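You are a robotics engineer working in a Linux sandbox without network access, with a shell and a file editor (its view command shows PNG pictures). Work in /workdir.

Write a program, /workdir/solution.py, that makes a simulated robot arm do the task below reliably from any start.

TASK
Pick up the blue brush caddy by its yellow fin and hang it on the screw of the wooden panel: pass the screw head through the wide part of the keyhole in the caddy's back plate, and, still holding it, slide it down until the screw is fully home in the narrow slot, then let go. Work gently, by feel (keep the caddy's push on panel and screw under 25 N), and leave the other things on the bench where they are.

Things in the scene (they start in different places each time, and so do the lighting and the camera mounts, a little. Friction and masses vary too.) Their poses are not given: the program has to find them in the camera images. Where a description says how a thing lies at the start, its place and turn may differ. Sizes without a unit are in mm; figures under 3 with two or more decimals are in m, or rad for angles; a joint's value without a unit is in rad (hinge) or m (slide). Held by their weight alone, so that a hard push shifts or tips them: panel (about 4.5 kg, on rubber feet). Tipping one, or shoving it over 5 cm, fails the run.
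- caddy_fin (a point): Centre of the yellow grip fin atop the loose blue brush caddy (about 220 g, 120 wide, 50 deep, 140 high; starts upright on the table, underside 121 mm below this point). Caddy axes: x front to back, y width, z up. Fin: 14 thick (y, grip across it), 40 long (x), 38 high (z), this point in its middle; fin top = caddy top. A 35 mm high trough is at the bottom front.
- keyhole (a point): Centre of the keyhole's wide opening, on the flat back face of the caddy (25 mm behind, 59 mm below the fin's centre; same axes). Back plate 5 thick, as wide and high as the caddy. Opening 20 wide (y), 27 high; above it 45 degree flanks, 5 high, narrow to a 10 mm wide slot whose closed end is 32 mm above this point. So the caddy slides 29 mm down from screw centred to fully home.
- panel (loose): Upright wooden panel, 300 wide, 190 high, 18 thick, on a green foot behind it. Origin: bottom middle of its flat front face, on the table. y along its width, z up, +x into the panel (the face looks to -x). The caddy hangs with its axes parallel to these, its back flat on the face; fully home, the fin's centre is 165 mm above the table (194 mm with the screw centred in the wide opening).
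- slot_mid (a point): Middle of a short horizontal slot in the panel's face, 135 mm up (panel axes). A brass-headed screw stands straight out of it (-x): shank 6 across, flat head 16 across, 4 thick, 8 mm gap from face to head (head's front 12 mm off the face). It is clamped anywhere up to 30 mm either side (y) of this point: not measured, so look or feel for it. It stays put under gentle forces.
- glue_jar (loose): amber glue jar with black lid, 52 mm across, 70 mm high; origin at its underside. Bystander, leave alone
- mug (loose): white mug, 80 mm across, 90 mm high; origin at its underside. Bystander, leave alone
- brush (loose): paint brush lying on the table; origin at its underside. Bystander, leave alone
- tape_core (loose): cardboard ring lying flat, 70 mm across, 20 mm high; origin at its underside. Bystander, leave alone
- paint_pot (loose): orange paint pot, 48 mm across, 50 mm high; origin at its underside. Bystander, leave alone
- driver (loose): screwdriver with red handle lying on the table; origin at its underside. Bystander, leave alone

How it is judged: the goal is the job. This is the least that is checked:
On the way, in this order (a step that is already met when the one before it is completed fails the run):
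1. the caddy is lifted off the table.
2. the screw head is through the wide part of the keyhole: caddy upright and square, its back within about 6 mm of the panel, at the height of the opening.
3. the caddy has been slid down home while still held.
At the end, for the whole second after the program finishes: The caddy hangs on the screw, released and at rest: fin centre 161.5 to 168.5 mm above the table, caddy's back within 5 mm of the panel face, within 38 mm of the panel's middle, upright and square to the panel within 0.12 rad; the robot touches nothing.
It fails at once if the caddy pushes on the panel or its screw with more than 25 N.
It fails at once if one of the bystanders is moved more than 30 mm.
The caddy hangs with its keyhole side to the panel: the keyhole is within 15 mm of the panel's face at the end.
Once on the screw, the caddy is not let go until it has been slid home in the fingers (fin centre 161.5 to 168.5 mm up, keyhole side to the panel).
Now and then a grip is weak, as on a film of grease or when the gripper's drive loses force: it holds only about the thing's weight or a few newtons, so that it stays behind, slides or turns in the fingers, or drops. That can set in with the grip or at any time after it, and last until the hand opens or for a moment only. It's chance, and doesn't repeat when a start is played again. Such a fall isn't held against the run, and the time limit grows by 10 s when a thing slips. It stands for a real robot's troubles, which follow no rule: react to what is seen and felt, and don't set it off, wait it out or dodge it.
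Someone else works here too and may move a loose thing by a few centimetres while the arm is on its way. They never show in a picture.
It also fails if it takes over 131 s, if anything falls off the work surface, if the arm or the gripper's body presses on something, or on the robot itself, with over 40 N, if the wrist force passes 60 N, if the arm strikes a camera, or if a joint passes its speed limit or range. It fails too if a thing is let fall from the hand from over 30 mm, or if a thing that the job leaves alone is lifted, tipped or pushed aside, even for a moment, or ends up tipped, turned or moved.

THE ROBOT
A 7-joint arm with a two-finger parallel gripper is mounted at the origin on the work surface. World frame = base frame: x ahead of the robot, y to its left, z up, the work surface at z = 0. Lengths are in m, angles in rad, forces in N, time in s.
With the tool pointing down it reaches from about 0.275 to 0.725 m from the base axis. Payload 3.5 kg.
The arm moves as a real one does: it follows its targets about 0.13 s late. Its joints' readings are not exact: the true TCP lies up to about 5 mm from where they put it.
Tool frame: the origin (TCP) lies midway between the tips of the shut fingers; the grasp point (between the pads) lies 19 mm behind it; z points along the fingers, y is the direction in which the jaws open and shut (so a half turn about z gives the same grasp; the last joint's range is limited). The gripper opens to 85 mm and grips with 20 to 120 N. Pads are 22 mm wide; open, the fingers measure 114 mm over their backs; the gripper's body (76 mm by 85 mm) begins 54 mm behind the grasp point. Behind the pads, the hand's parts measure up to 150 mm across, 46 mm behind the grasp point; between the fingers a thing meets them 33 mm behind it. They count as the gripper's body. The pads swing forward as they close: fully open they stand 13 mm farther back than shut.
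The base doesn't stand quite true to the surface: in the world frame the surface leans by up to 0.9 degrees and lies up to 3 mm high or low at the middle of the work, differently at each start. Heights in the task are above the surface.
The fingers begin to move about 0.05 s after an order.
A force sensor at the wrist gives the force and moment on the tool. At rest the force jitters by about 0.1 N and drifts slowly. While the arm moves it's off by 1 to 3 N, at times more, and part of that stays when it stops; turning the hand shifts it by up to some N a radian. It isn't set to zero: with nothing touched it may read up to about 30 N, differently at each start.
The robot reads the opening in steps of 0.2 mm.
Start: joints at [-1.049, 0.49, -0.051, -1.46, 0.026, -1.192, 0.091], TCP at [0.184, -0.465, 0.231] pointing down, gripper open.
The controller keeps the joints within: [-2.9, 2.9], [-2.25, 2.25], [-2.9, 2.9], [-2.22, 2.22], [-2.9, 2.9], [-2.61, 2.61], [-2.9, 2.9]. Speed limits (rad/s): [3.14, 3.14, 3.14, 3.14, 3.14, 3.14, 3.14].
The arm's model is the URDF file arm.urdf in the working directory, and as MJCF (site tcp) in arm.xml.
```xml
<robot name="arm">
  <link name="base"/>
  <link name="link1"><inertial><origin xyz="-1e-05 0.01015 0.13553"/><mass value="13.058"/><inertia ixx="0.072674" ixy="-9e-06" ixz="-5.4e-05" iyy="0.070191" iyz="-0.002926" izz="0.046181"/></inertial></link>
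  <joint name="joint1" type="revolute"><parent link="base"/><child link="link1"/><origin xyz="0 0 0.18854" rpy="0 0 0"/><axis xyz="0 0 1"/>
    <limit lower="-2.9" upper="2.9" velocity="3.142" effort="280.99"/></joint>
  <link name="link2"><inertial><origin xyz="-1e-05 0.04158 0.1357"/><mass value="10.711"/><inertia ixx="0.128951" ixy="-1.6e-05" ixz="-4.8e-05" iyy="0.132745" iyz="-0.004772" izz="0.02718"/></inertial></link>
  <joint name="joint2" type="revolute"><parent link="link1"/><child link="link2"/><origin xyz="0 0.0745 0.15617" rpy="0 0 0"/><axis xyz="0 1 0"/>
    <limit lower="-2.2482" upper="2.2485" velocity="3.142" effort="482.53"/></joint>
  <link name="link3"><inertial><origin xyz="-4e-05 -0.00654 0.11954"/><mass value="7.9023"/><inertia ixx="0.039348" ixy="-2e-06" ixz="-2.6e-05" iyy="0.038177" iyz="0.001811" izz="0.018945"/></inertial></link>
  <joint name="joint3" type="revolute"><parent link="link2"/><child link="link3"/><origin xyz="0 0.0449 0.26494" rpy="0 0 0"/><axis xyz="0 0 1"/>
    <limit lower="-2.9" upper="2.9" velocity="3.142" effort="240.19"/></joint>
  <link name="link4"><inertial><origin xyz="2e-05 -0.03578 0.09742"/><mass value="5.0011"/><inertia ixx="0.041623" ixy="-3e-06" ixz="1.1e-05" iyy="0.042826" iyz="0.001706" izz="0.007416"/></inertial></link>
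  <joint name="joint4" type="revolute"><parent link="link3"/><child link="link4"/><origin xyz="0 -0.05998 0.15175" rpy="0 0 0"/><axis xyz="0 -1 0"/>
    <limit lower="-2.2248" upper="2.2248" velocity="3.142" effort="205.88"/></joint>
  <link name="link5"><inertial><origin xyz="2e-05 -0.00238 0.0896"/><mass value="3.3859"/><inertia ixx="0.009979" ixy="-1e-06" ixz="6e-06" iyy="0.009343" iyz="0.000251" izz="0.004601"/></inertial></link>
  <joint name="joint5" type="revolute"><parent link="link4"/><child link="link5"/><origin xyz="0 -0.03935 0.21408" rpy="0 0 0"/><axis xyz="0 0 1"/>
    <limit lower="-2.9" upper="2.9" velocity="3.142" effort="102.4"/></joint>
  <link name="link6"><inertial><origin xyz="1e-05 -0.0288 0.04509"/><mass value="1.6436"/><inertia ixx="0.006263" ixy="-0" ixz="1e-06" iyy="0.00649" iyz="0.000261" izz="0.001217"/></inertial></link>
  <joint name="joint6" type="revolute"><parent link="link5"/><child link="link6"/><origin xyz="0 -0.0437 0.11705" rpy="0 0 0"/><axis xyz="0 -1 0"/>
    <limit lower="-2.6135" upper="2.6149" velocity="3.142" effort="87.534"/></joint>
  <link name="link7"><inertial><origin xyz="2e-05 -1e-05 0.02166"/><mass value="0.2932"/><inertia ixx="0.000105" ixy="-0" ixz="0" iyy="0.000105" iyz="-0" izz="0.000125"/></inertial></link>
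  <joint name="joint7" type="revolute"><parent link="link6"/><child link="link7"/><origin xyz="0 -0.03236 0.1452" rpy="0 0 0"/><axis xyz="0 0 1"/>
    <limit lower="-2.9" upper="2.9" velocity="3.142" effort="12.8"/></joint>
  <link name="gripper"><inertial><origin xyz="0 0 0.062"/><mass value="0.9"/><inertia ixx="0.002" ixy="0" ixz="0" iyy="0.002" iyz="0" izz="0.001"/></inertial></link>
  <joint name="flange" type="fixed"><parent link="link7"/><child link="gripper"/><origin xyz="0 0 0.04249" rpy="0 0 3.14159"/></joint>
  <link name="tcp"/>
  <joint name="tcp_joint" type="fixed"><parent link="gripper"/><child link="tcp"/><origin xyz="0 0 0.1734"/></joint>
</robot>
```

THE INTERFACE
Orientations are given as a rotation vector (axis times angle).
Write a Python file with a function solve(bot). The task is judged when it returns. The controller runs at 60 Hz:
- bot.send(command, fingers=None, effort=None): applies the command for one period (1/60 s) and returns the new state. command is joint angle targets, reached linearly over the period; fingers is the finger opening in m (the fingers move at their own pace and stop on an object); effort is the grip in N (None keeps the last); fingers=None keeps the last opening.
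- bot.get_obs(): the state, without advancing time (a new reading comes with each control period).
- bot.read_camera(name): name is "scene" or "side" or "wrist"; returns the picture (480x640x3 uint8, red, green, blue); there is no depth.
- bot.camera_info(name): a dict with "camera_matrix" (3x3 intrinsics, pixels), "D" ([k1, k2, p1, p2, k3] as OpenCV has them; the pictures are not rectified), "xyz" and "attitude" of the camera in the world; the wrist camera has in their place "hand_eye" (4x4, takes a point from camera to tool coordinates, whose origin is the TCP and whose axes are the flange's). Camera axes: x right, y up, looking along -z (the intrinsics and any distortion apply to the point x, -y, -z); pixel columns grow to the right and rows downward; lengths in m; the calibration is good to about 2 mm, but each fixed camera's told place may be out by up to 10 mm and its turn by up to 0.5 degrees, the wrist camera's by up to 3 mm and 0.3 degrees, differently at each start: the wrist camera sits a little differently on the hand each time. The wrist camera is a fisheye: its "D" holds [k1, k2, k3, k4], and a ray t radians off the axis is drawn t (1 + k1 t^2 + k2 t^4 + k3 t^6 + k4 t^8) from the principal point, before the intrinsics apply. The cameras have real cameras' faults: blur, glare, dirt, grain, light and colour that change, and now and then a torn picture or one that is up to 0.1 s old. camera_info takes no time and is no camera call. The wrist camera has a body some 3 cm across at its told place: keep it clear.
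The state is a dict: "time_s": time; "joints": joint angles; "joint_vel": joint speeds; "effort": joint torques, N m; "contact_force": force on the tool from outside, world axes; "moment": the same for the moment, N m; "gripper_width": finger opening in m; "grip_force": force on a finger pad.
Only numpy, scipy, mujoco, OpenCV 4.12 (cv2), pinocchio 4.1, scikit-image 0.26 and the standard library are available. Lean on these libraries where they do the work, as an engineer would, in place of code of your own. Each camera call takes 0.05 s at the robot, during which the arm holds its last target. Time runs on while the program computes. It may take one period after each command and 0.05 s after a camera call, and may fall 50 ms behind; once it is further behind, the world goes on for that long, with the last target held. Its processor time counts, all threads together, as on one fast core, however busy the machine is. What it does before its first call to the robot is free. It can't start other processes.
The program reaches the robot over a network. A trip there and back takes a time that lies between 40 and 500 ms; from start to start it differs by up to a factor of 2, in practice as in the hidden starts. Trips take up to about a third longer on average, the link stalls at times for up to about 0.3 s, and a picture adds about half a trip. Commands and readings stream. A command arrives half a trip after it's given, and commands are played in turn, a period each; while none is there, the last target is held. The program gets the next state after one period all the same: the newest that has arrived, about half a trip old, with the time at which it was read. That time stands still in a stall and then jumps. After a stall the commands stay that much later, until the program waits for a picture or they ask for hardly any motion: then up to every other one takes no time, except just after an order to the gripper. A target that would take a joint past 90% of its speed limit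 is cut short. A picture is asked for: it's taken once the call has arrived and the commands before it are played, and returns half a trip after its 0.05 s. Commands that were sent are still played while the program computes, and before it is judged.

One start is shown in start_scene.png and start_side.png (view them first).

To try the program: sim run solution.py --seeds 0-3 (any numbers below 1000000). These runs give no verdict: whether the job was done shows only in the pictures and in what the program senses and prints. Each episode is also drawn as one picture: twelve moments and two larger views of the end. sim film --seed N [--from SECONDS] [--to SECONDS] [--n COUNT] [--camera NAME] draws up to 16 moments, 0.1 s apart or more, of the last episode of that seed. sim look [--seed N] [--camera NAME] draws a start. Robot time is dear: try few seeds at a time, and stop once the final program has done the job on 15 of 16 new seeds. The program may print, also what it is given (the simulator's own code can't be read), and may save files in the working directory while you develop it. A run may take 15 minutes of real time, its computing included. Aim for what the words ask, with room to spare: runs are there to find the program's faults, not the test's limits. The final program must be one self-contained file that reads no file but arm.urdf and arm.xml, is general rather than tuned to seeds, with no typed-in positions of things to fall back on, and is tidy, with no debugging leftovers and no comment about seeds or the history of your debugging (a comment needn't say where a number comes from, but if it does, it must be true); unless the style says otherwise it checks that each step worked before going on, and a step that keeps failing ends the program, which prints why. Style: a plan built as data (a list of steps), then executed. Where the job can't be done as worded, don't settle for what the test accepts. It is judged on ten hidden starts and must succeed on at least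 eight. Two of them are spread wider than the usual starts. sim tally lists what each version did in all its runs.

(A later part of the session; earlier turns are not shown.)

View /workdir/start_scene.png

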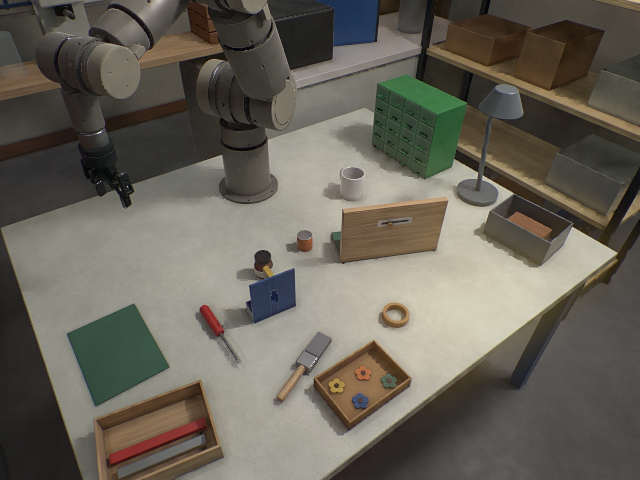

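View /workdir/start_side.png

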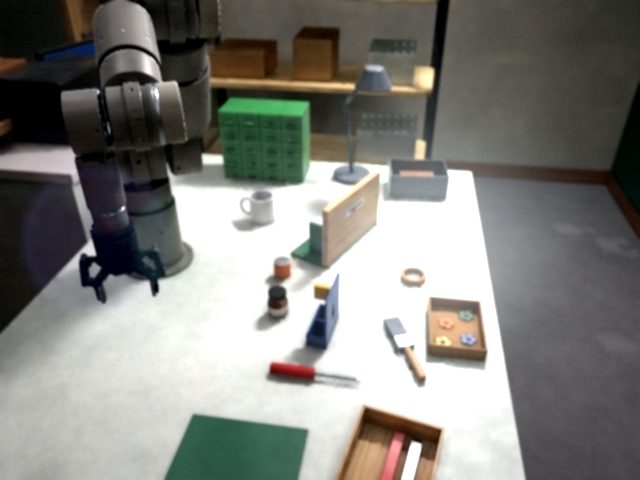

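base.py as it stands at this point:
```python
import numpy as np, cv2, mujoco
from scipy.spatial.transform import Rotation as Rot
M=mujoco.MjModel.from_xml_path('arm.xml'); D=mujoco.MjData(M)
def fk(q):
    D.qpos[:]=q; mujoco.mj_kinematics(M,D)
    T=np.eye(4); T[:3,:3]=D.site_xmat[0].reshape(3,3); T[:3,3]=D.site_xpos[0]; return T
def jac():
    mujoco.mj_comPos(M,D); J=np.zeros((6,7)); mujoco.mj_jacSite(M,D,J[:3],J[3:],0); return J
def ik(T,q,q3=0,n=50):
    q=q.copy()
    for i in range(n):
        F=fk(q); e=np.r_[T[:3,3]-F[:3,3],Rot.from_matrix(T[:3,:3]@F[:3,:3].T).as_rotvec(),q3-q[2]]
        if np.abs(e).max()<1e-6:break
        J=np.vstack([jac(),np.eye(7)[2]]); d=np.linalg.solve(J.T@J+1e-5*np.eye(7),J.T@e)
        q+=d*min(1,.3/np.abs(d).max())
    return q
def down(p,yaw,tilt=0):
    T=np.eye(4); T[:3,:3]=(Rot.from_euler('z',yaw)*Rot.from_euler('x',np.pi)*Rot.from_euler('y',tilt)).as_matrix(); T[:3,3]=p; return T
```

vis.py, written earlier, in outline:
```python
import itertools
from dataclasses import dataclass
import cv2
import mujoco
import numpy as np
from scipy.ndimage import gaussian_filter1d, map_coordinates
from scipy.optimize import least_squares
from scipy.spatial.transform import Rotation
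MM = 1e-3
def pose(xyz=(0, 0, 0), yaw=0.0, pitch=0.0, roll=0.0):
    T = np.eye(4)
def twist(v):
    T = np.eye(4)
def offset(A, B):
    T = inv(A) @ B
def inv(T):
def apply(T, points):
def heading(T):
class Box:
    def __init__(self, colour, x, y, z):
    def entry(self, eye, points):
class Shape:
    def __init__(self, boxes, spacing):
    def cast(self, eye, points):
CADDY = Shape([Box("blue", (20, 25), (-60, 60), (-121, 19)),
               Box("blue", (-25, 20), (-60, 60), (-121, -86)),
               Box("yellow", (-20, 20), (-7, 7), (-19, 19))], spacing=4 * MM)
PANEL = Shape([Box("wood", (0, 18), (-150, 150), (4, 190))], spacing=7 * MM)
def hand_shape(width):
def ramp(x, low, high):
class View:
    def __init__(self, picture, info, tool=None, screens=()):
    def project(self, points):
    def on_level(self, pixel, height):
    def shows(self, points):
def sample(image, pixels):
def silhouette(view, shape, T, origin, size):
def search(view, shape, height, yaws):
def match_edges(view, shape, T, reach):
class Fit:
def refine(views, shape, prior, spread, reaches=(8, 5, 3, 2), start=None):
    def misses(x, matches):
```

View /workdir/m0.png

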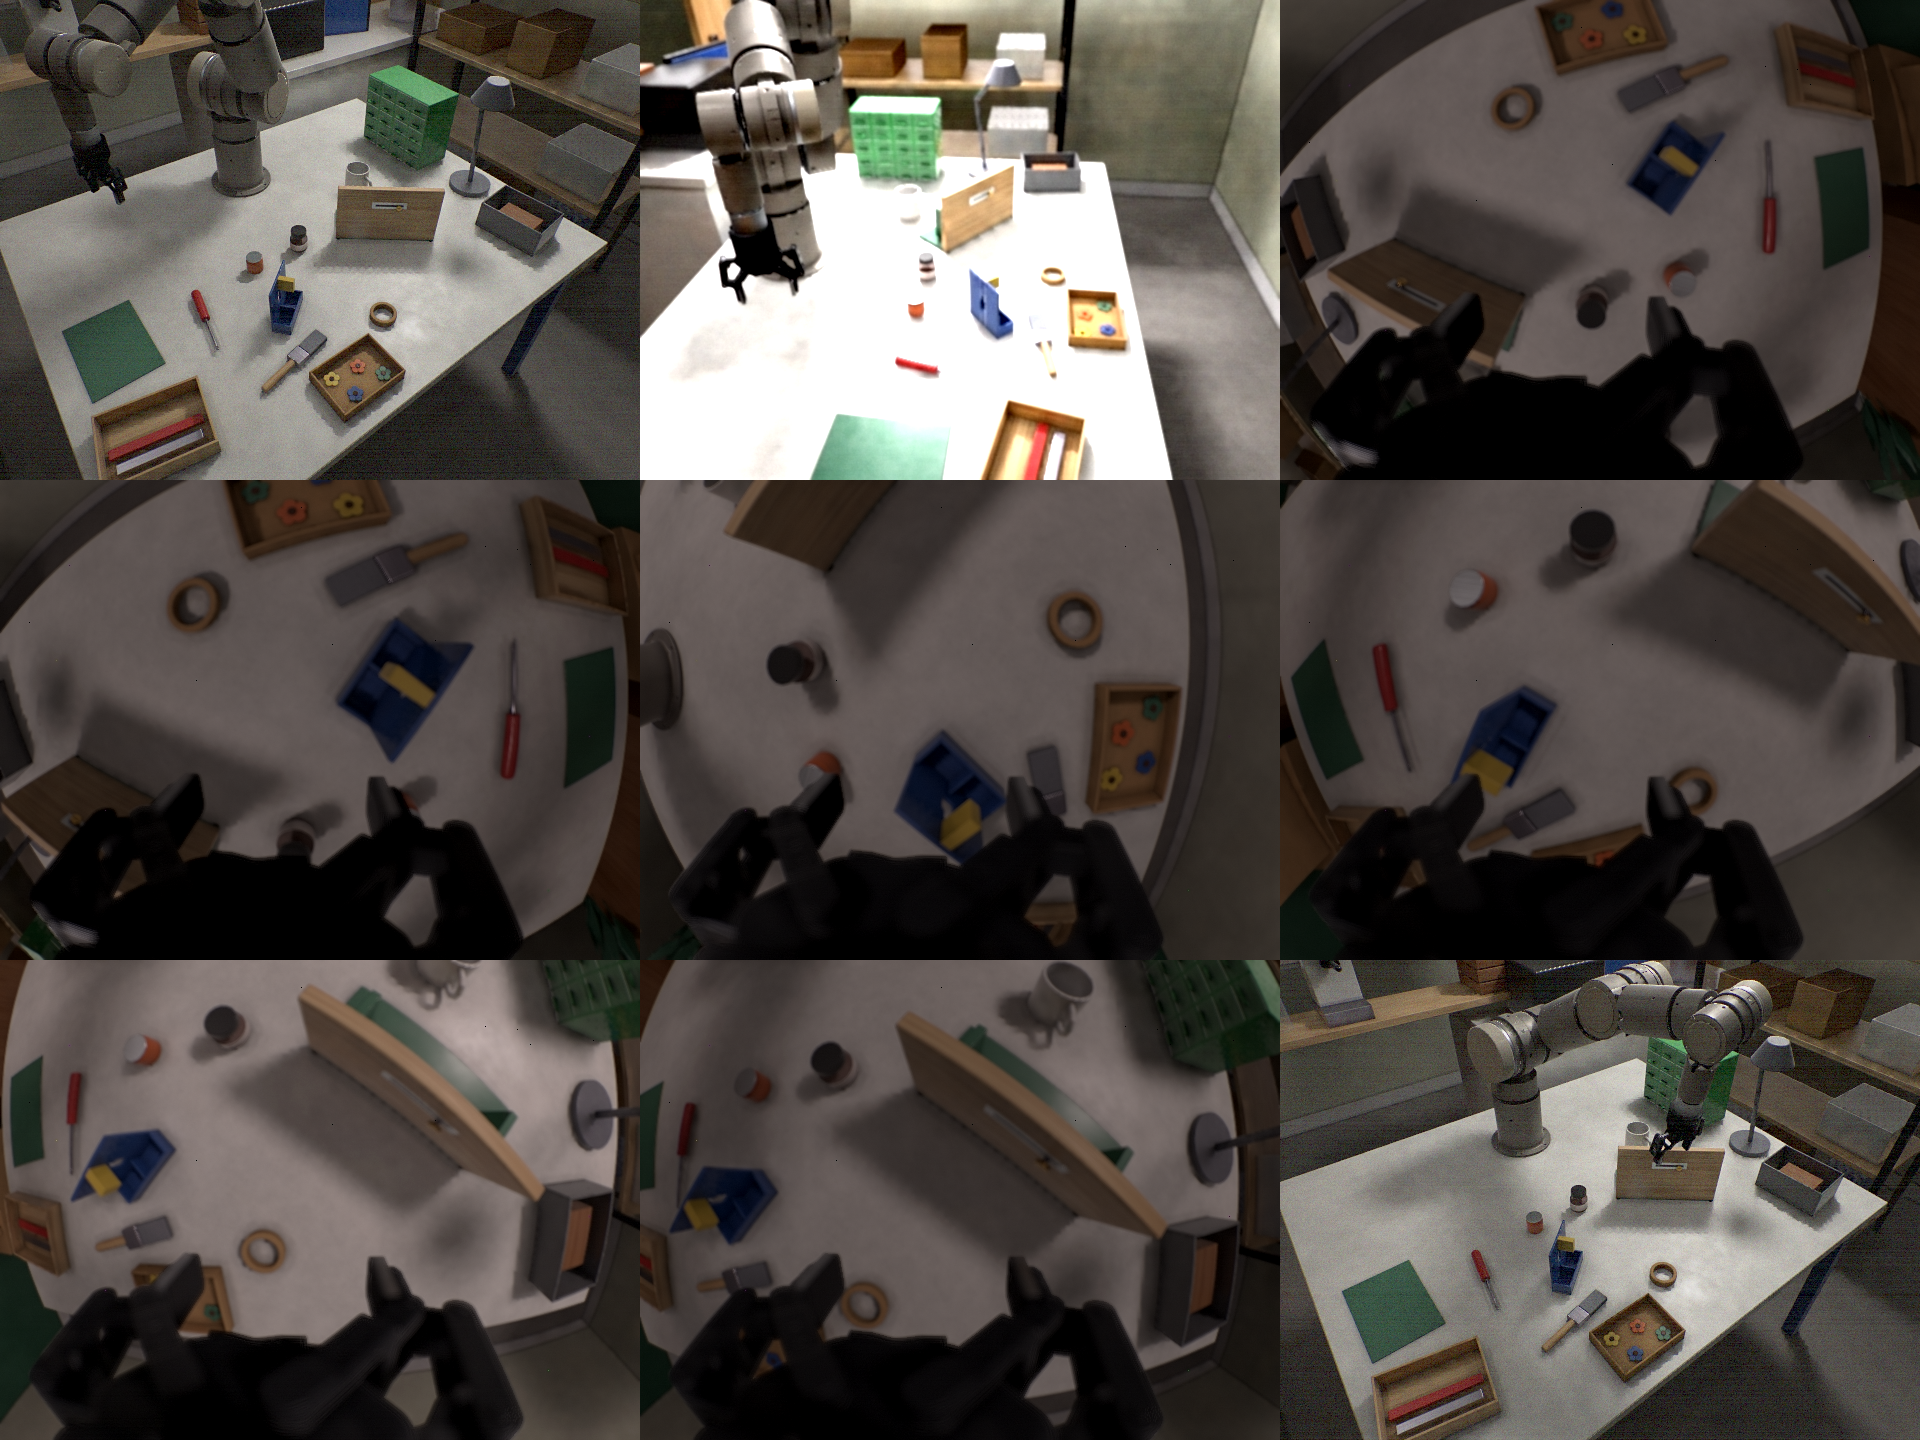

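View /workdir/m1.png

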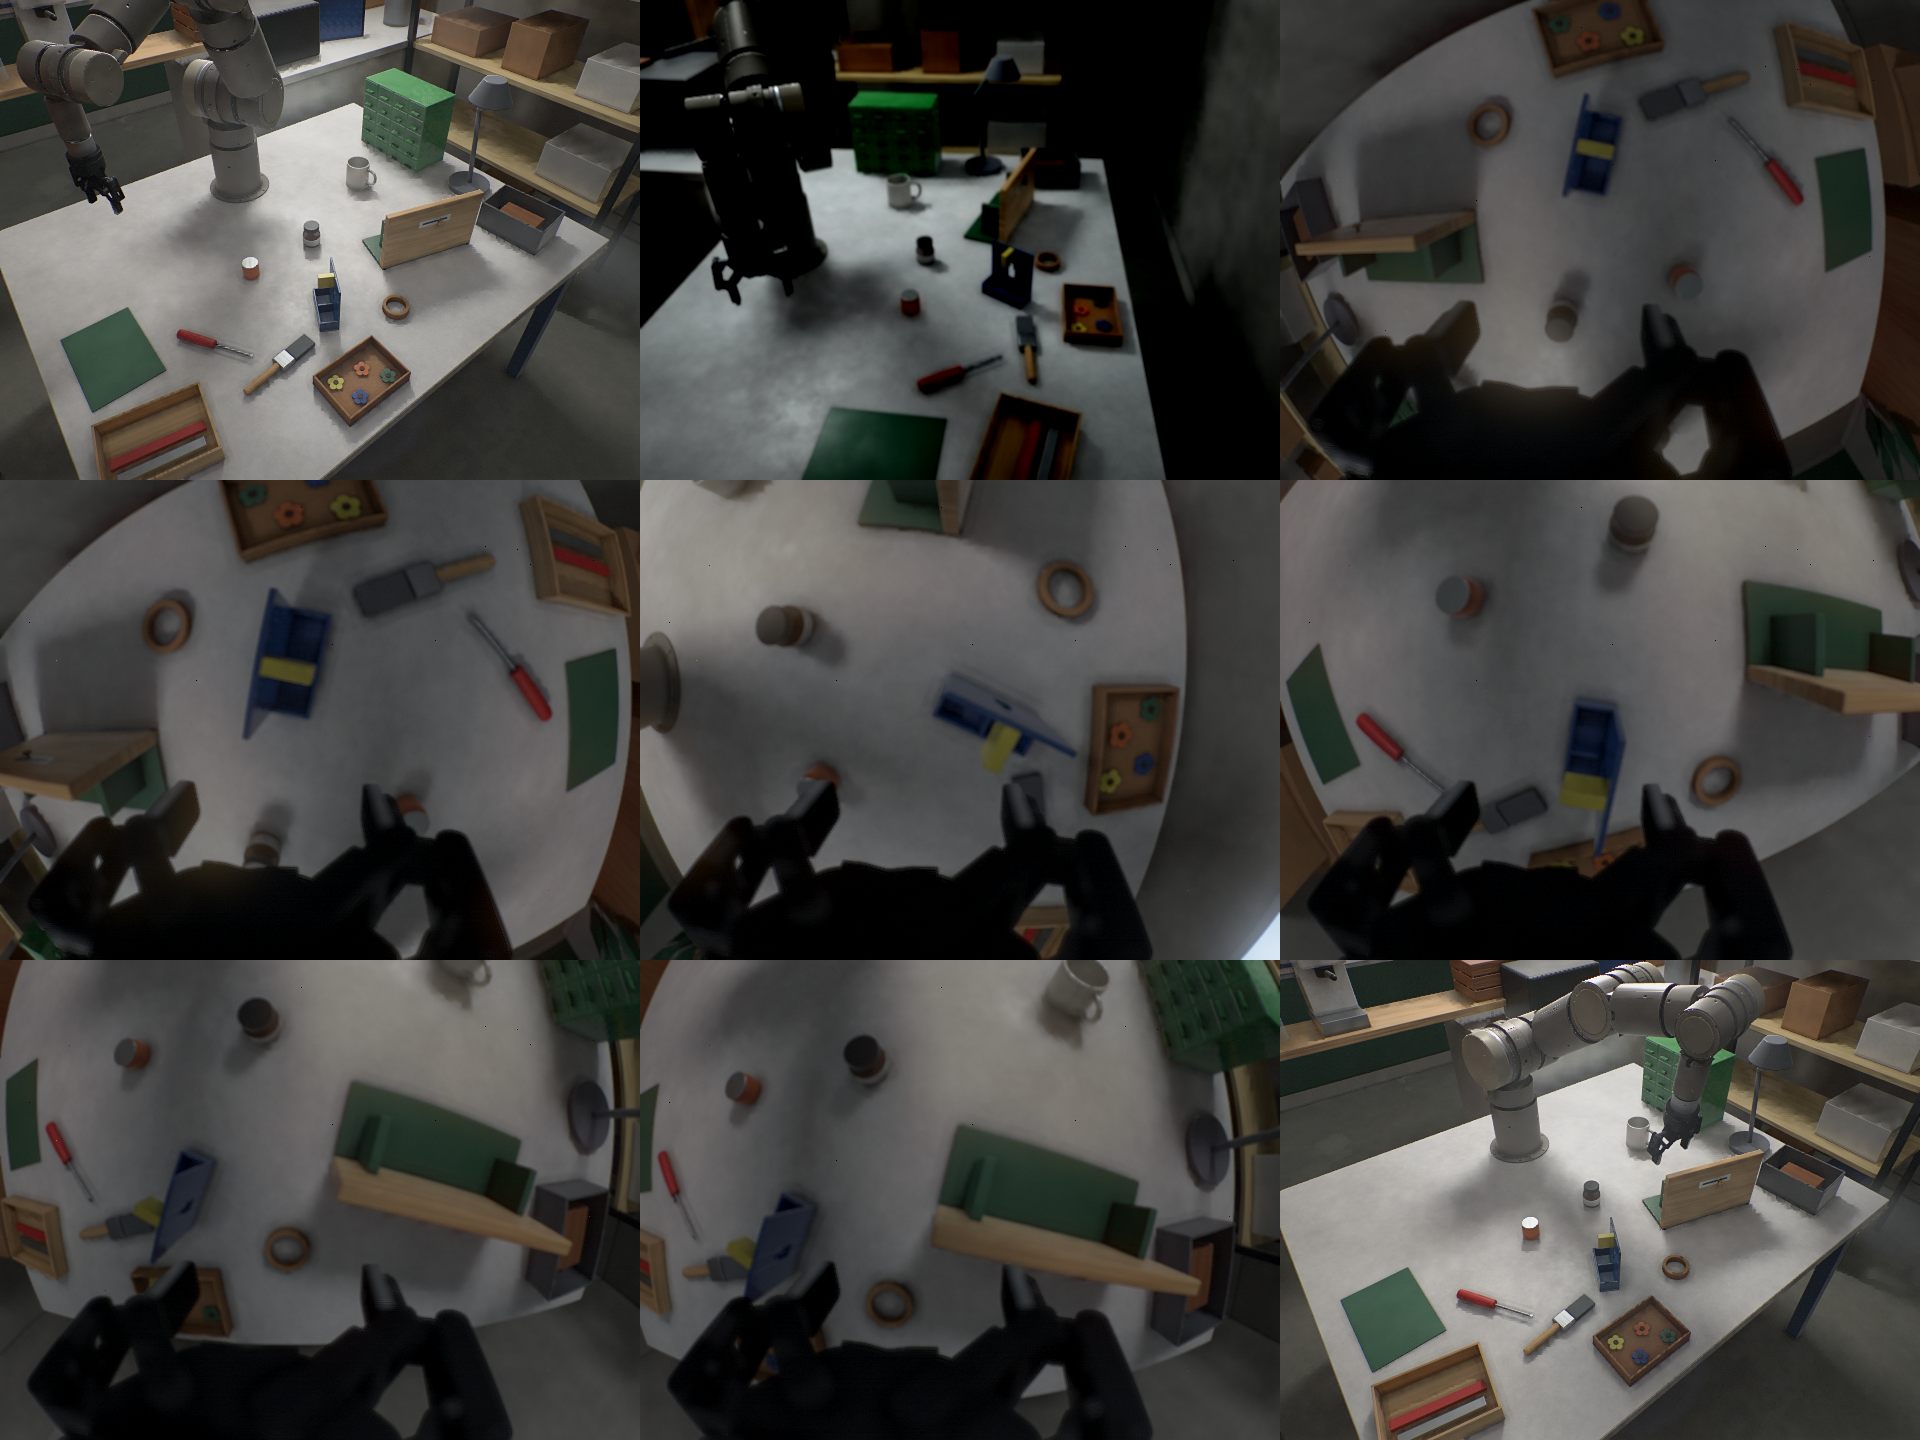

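```bash
cd /workdir; cat > t2.py <<'E'
import pickle,glob
from base import fk
from vis import *
rows=[]
for f in sorted(glob.glob('d/p1_*.pkl')):
    rec=pickle.load(open(f,'rb'))[0]; row=[]
    for i in (0,2):
        r=rec[i]; v=View(r['im'],r['info'],fk(r['q']))
        m=(np.dstack([v.share['blue'],v.share['yellow'],v.share['wood']])*255).astype('u1'); im=np.clip(v.rgb[:,:,::-1]*190,0,255).astype('u1')
        for x in (im,m):
            row.append(cv2.resize(x[170:370,230:430] if i==0 else x[:400,80:480],(480,480),interpolation=0))
    rows.append(np.hstack(row))
cv2.imwrite('m.png',np.vstack(rows))
E
python t2.py
```

View /workdir/m.png

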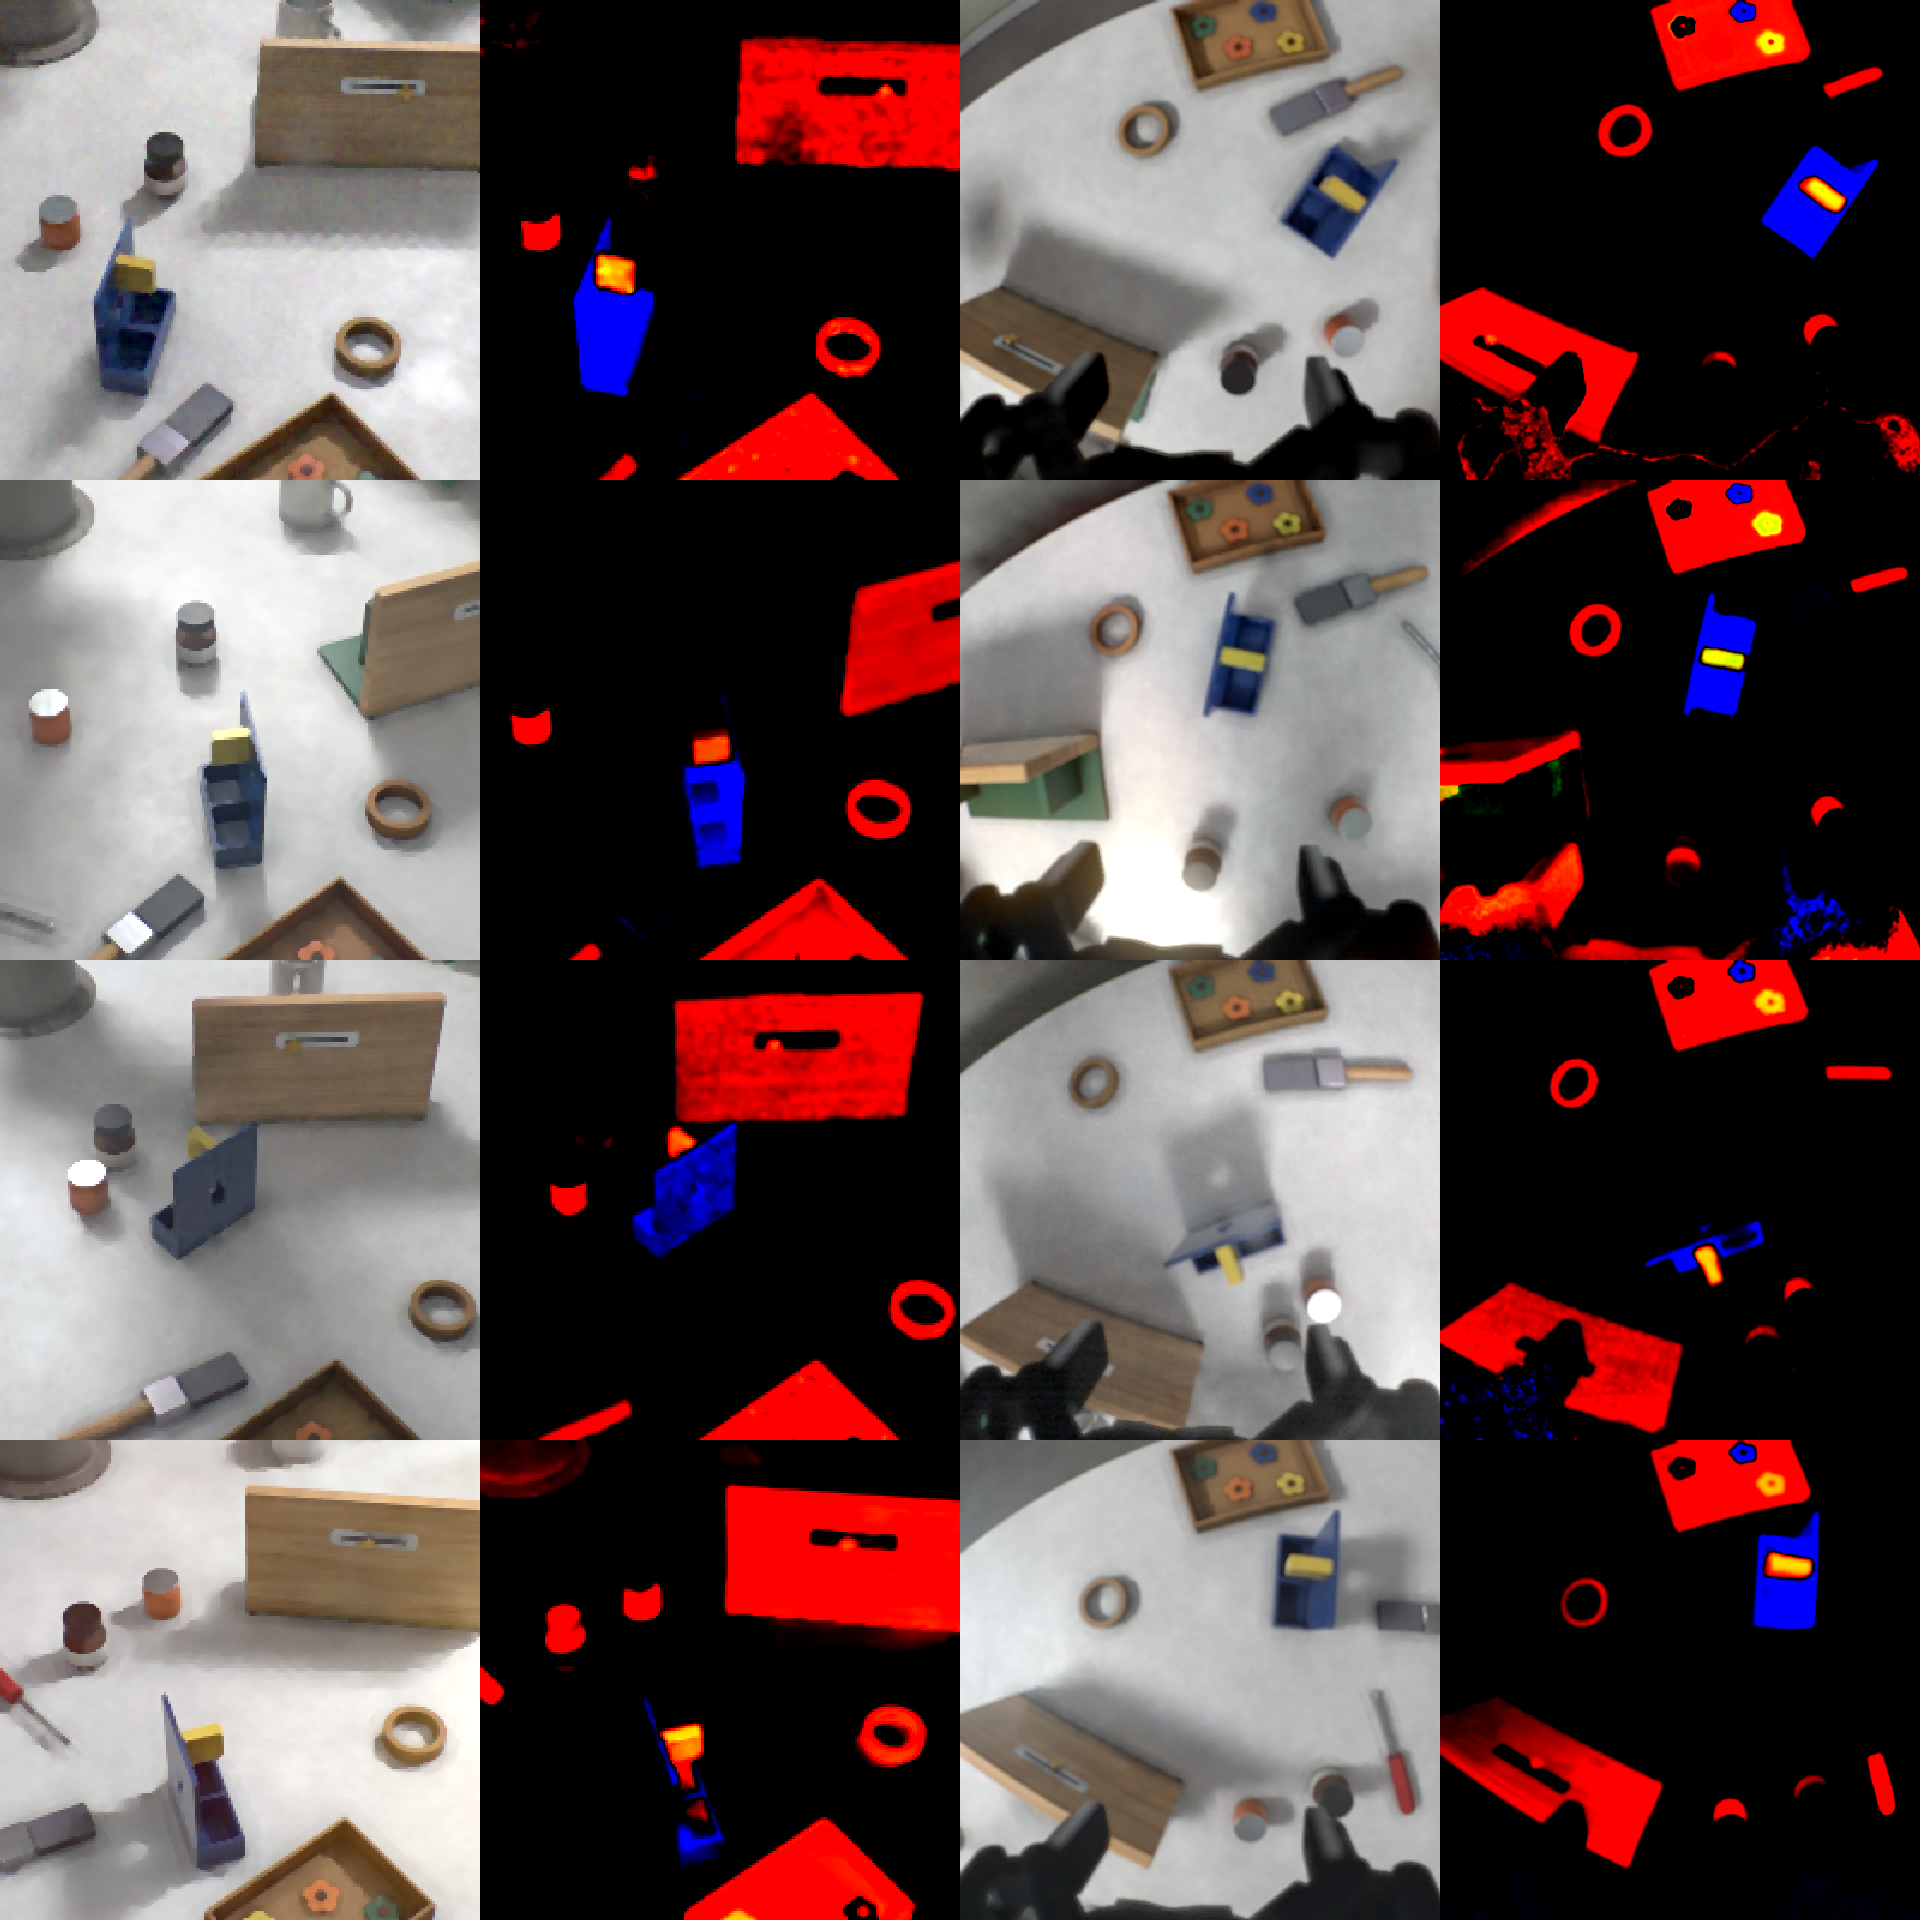

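```bash
cd /workdir; python - <<'E'
from base import *
from scipy.optimize import minimize
np.set_printoptions(precision=2,suppress=True)
for z in (.105,.15,.18,.25):
 for tilt in (0,.1,.2):
  out=[]
  for q3 in (-1.5,-1,-.5,0,.5,1,1.5):
    def f(q): return -fk(q)[0,3]
    def c(q):
        T=fk(q); return [T[1,3],T[2,3]-z,T[0,2]-np.sin(tilt),T[1,2],q[2]-q3,q[6]]
    r=minimize(f,[0,1.2,q3,-.6,0,-1.3,0],constraints=dict(type='eq',fun=c),method='SLSQP',bounds=[(-3,3),(-2,2),(-3,3),(-2,0.5),(-3,3),(-2.6,0),(-3,3)])
    out.append(-r.fun*1e3)
    if z==.18 and tilt==0: print(r.x)
  print(z,tilt,np.array(out))
E
```

```text
0.105 0 [687.66 760.04 746.48 740.02 746.31 759.86 810.51]
0.105 0.1 [328.37 796.35 782.76 776.37 782.71 796.23 863.31]
0.105 0.2 [326.97 832.83 819.23 812.91 819.3  832.79 923.24]
0.15 0 [297.85 751.51 737.79 731.22 737.56 751.24 796.73]
0.15 0.1 [363.93 787.92 774.18 767.68 774.06 787.73 851.53]
0.15 0.2 [389.32 824.74 810.99 804.56 810.99 824.63 869.05]
[ 3.   -1.13 -1.5  -0.87 -1.26 -1.9   0.  ]
[-0.15  1.52 -1.    0.44  1.06 -1.85  0.  ]
[ 0.    1.47 -0.5   0.25  0.53 -1.9   0.  ]
[ 0.08  1.31  0.   -0.   -0.   -1.84  0.  ]
[ 0.01  1.15  0.5  -0.24 -0.46 -1.78  0.  ]
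[-0.14  1.09  1.   -0.41 -0.87 -1.81  0.  ]
[-3.   -2.    1.5  -0.28 -2.   -1.74  0.  ]
0.18 0 [672.49 744.25 730.4  723.74 730.12 743.94 814.85]
0.18 0.1 [392.25 780.74 766.87 760.28 766.71 780.5  867.96]
0.18 0.2 [418.04 817.79 803.91 797.4  803.87 817.63 903.76]
0.25 0 [115.16 722.2  707.95 701.01 707.54 721.76 725.71]
0.25 0.1 [200.51 758.89 744.6  737.74 744.32 758.52 833.14]
0.25 0.2 [298.01 796.5  782.21 775.44 782.06 796.21 889.8 ]
```

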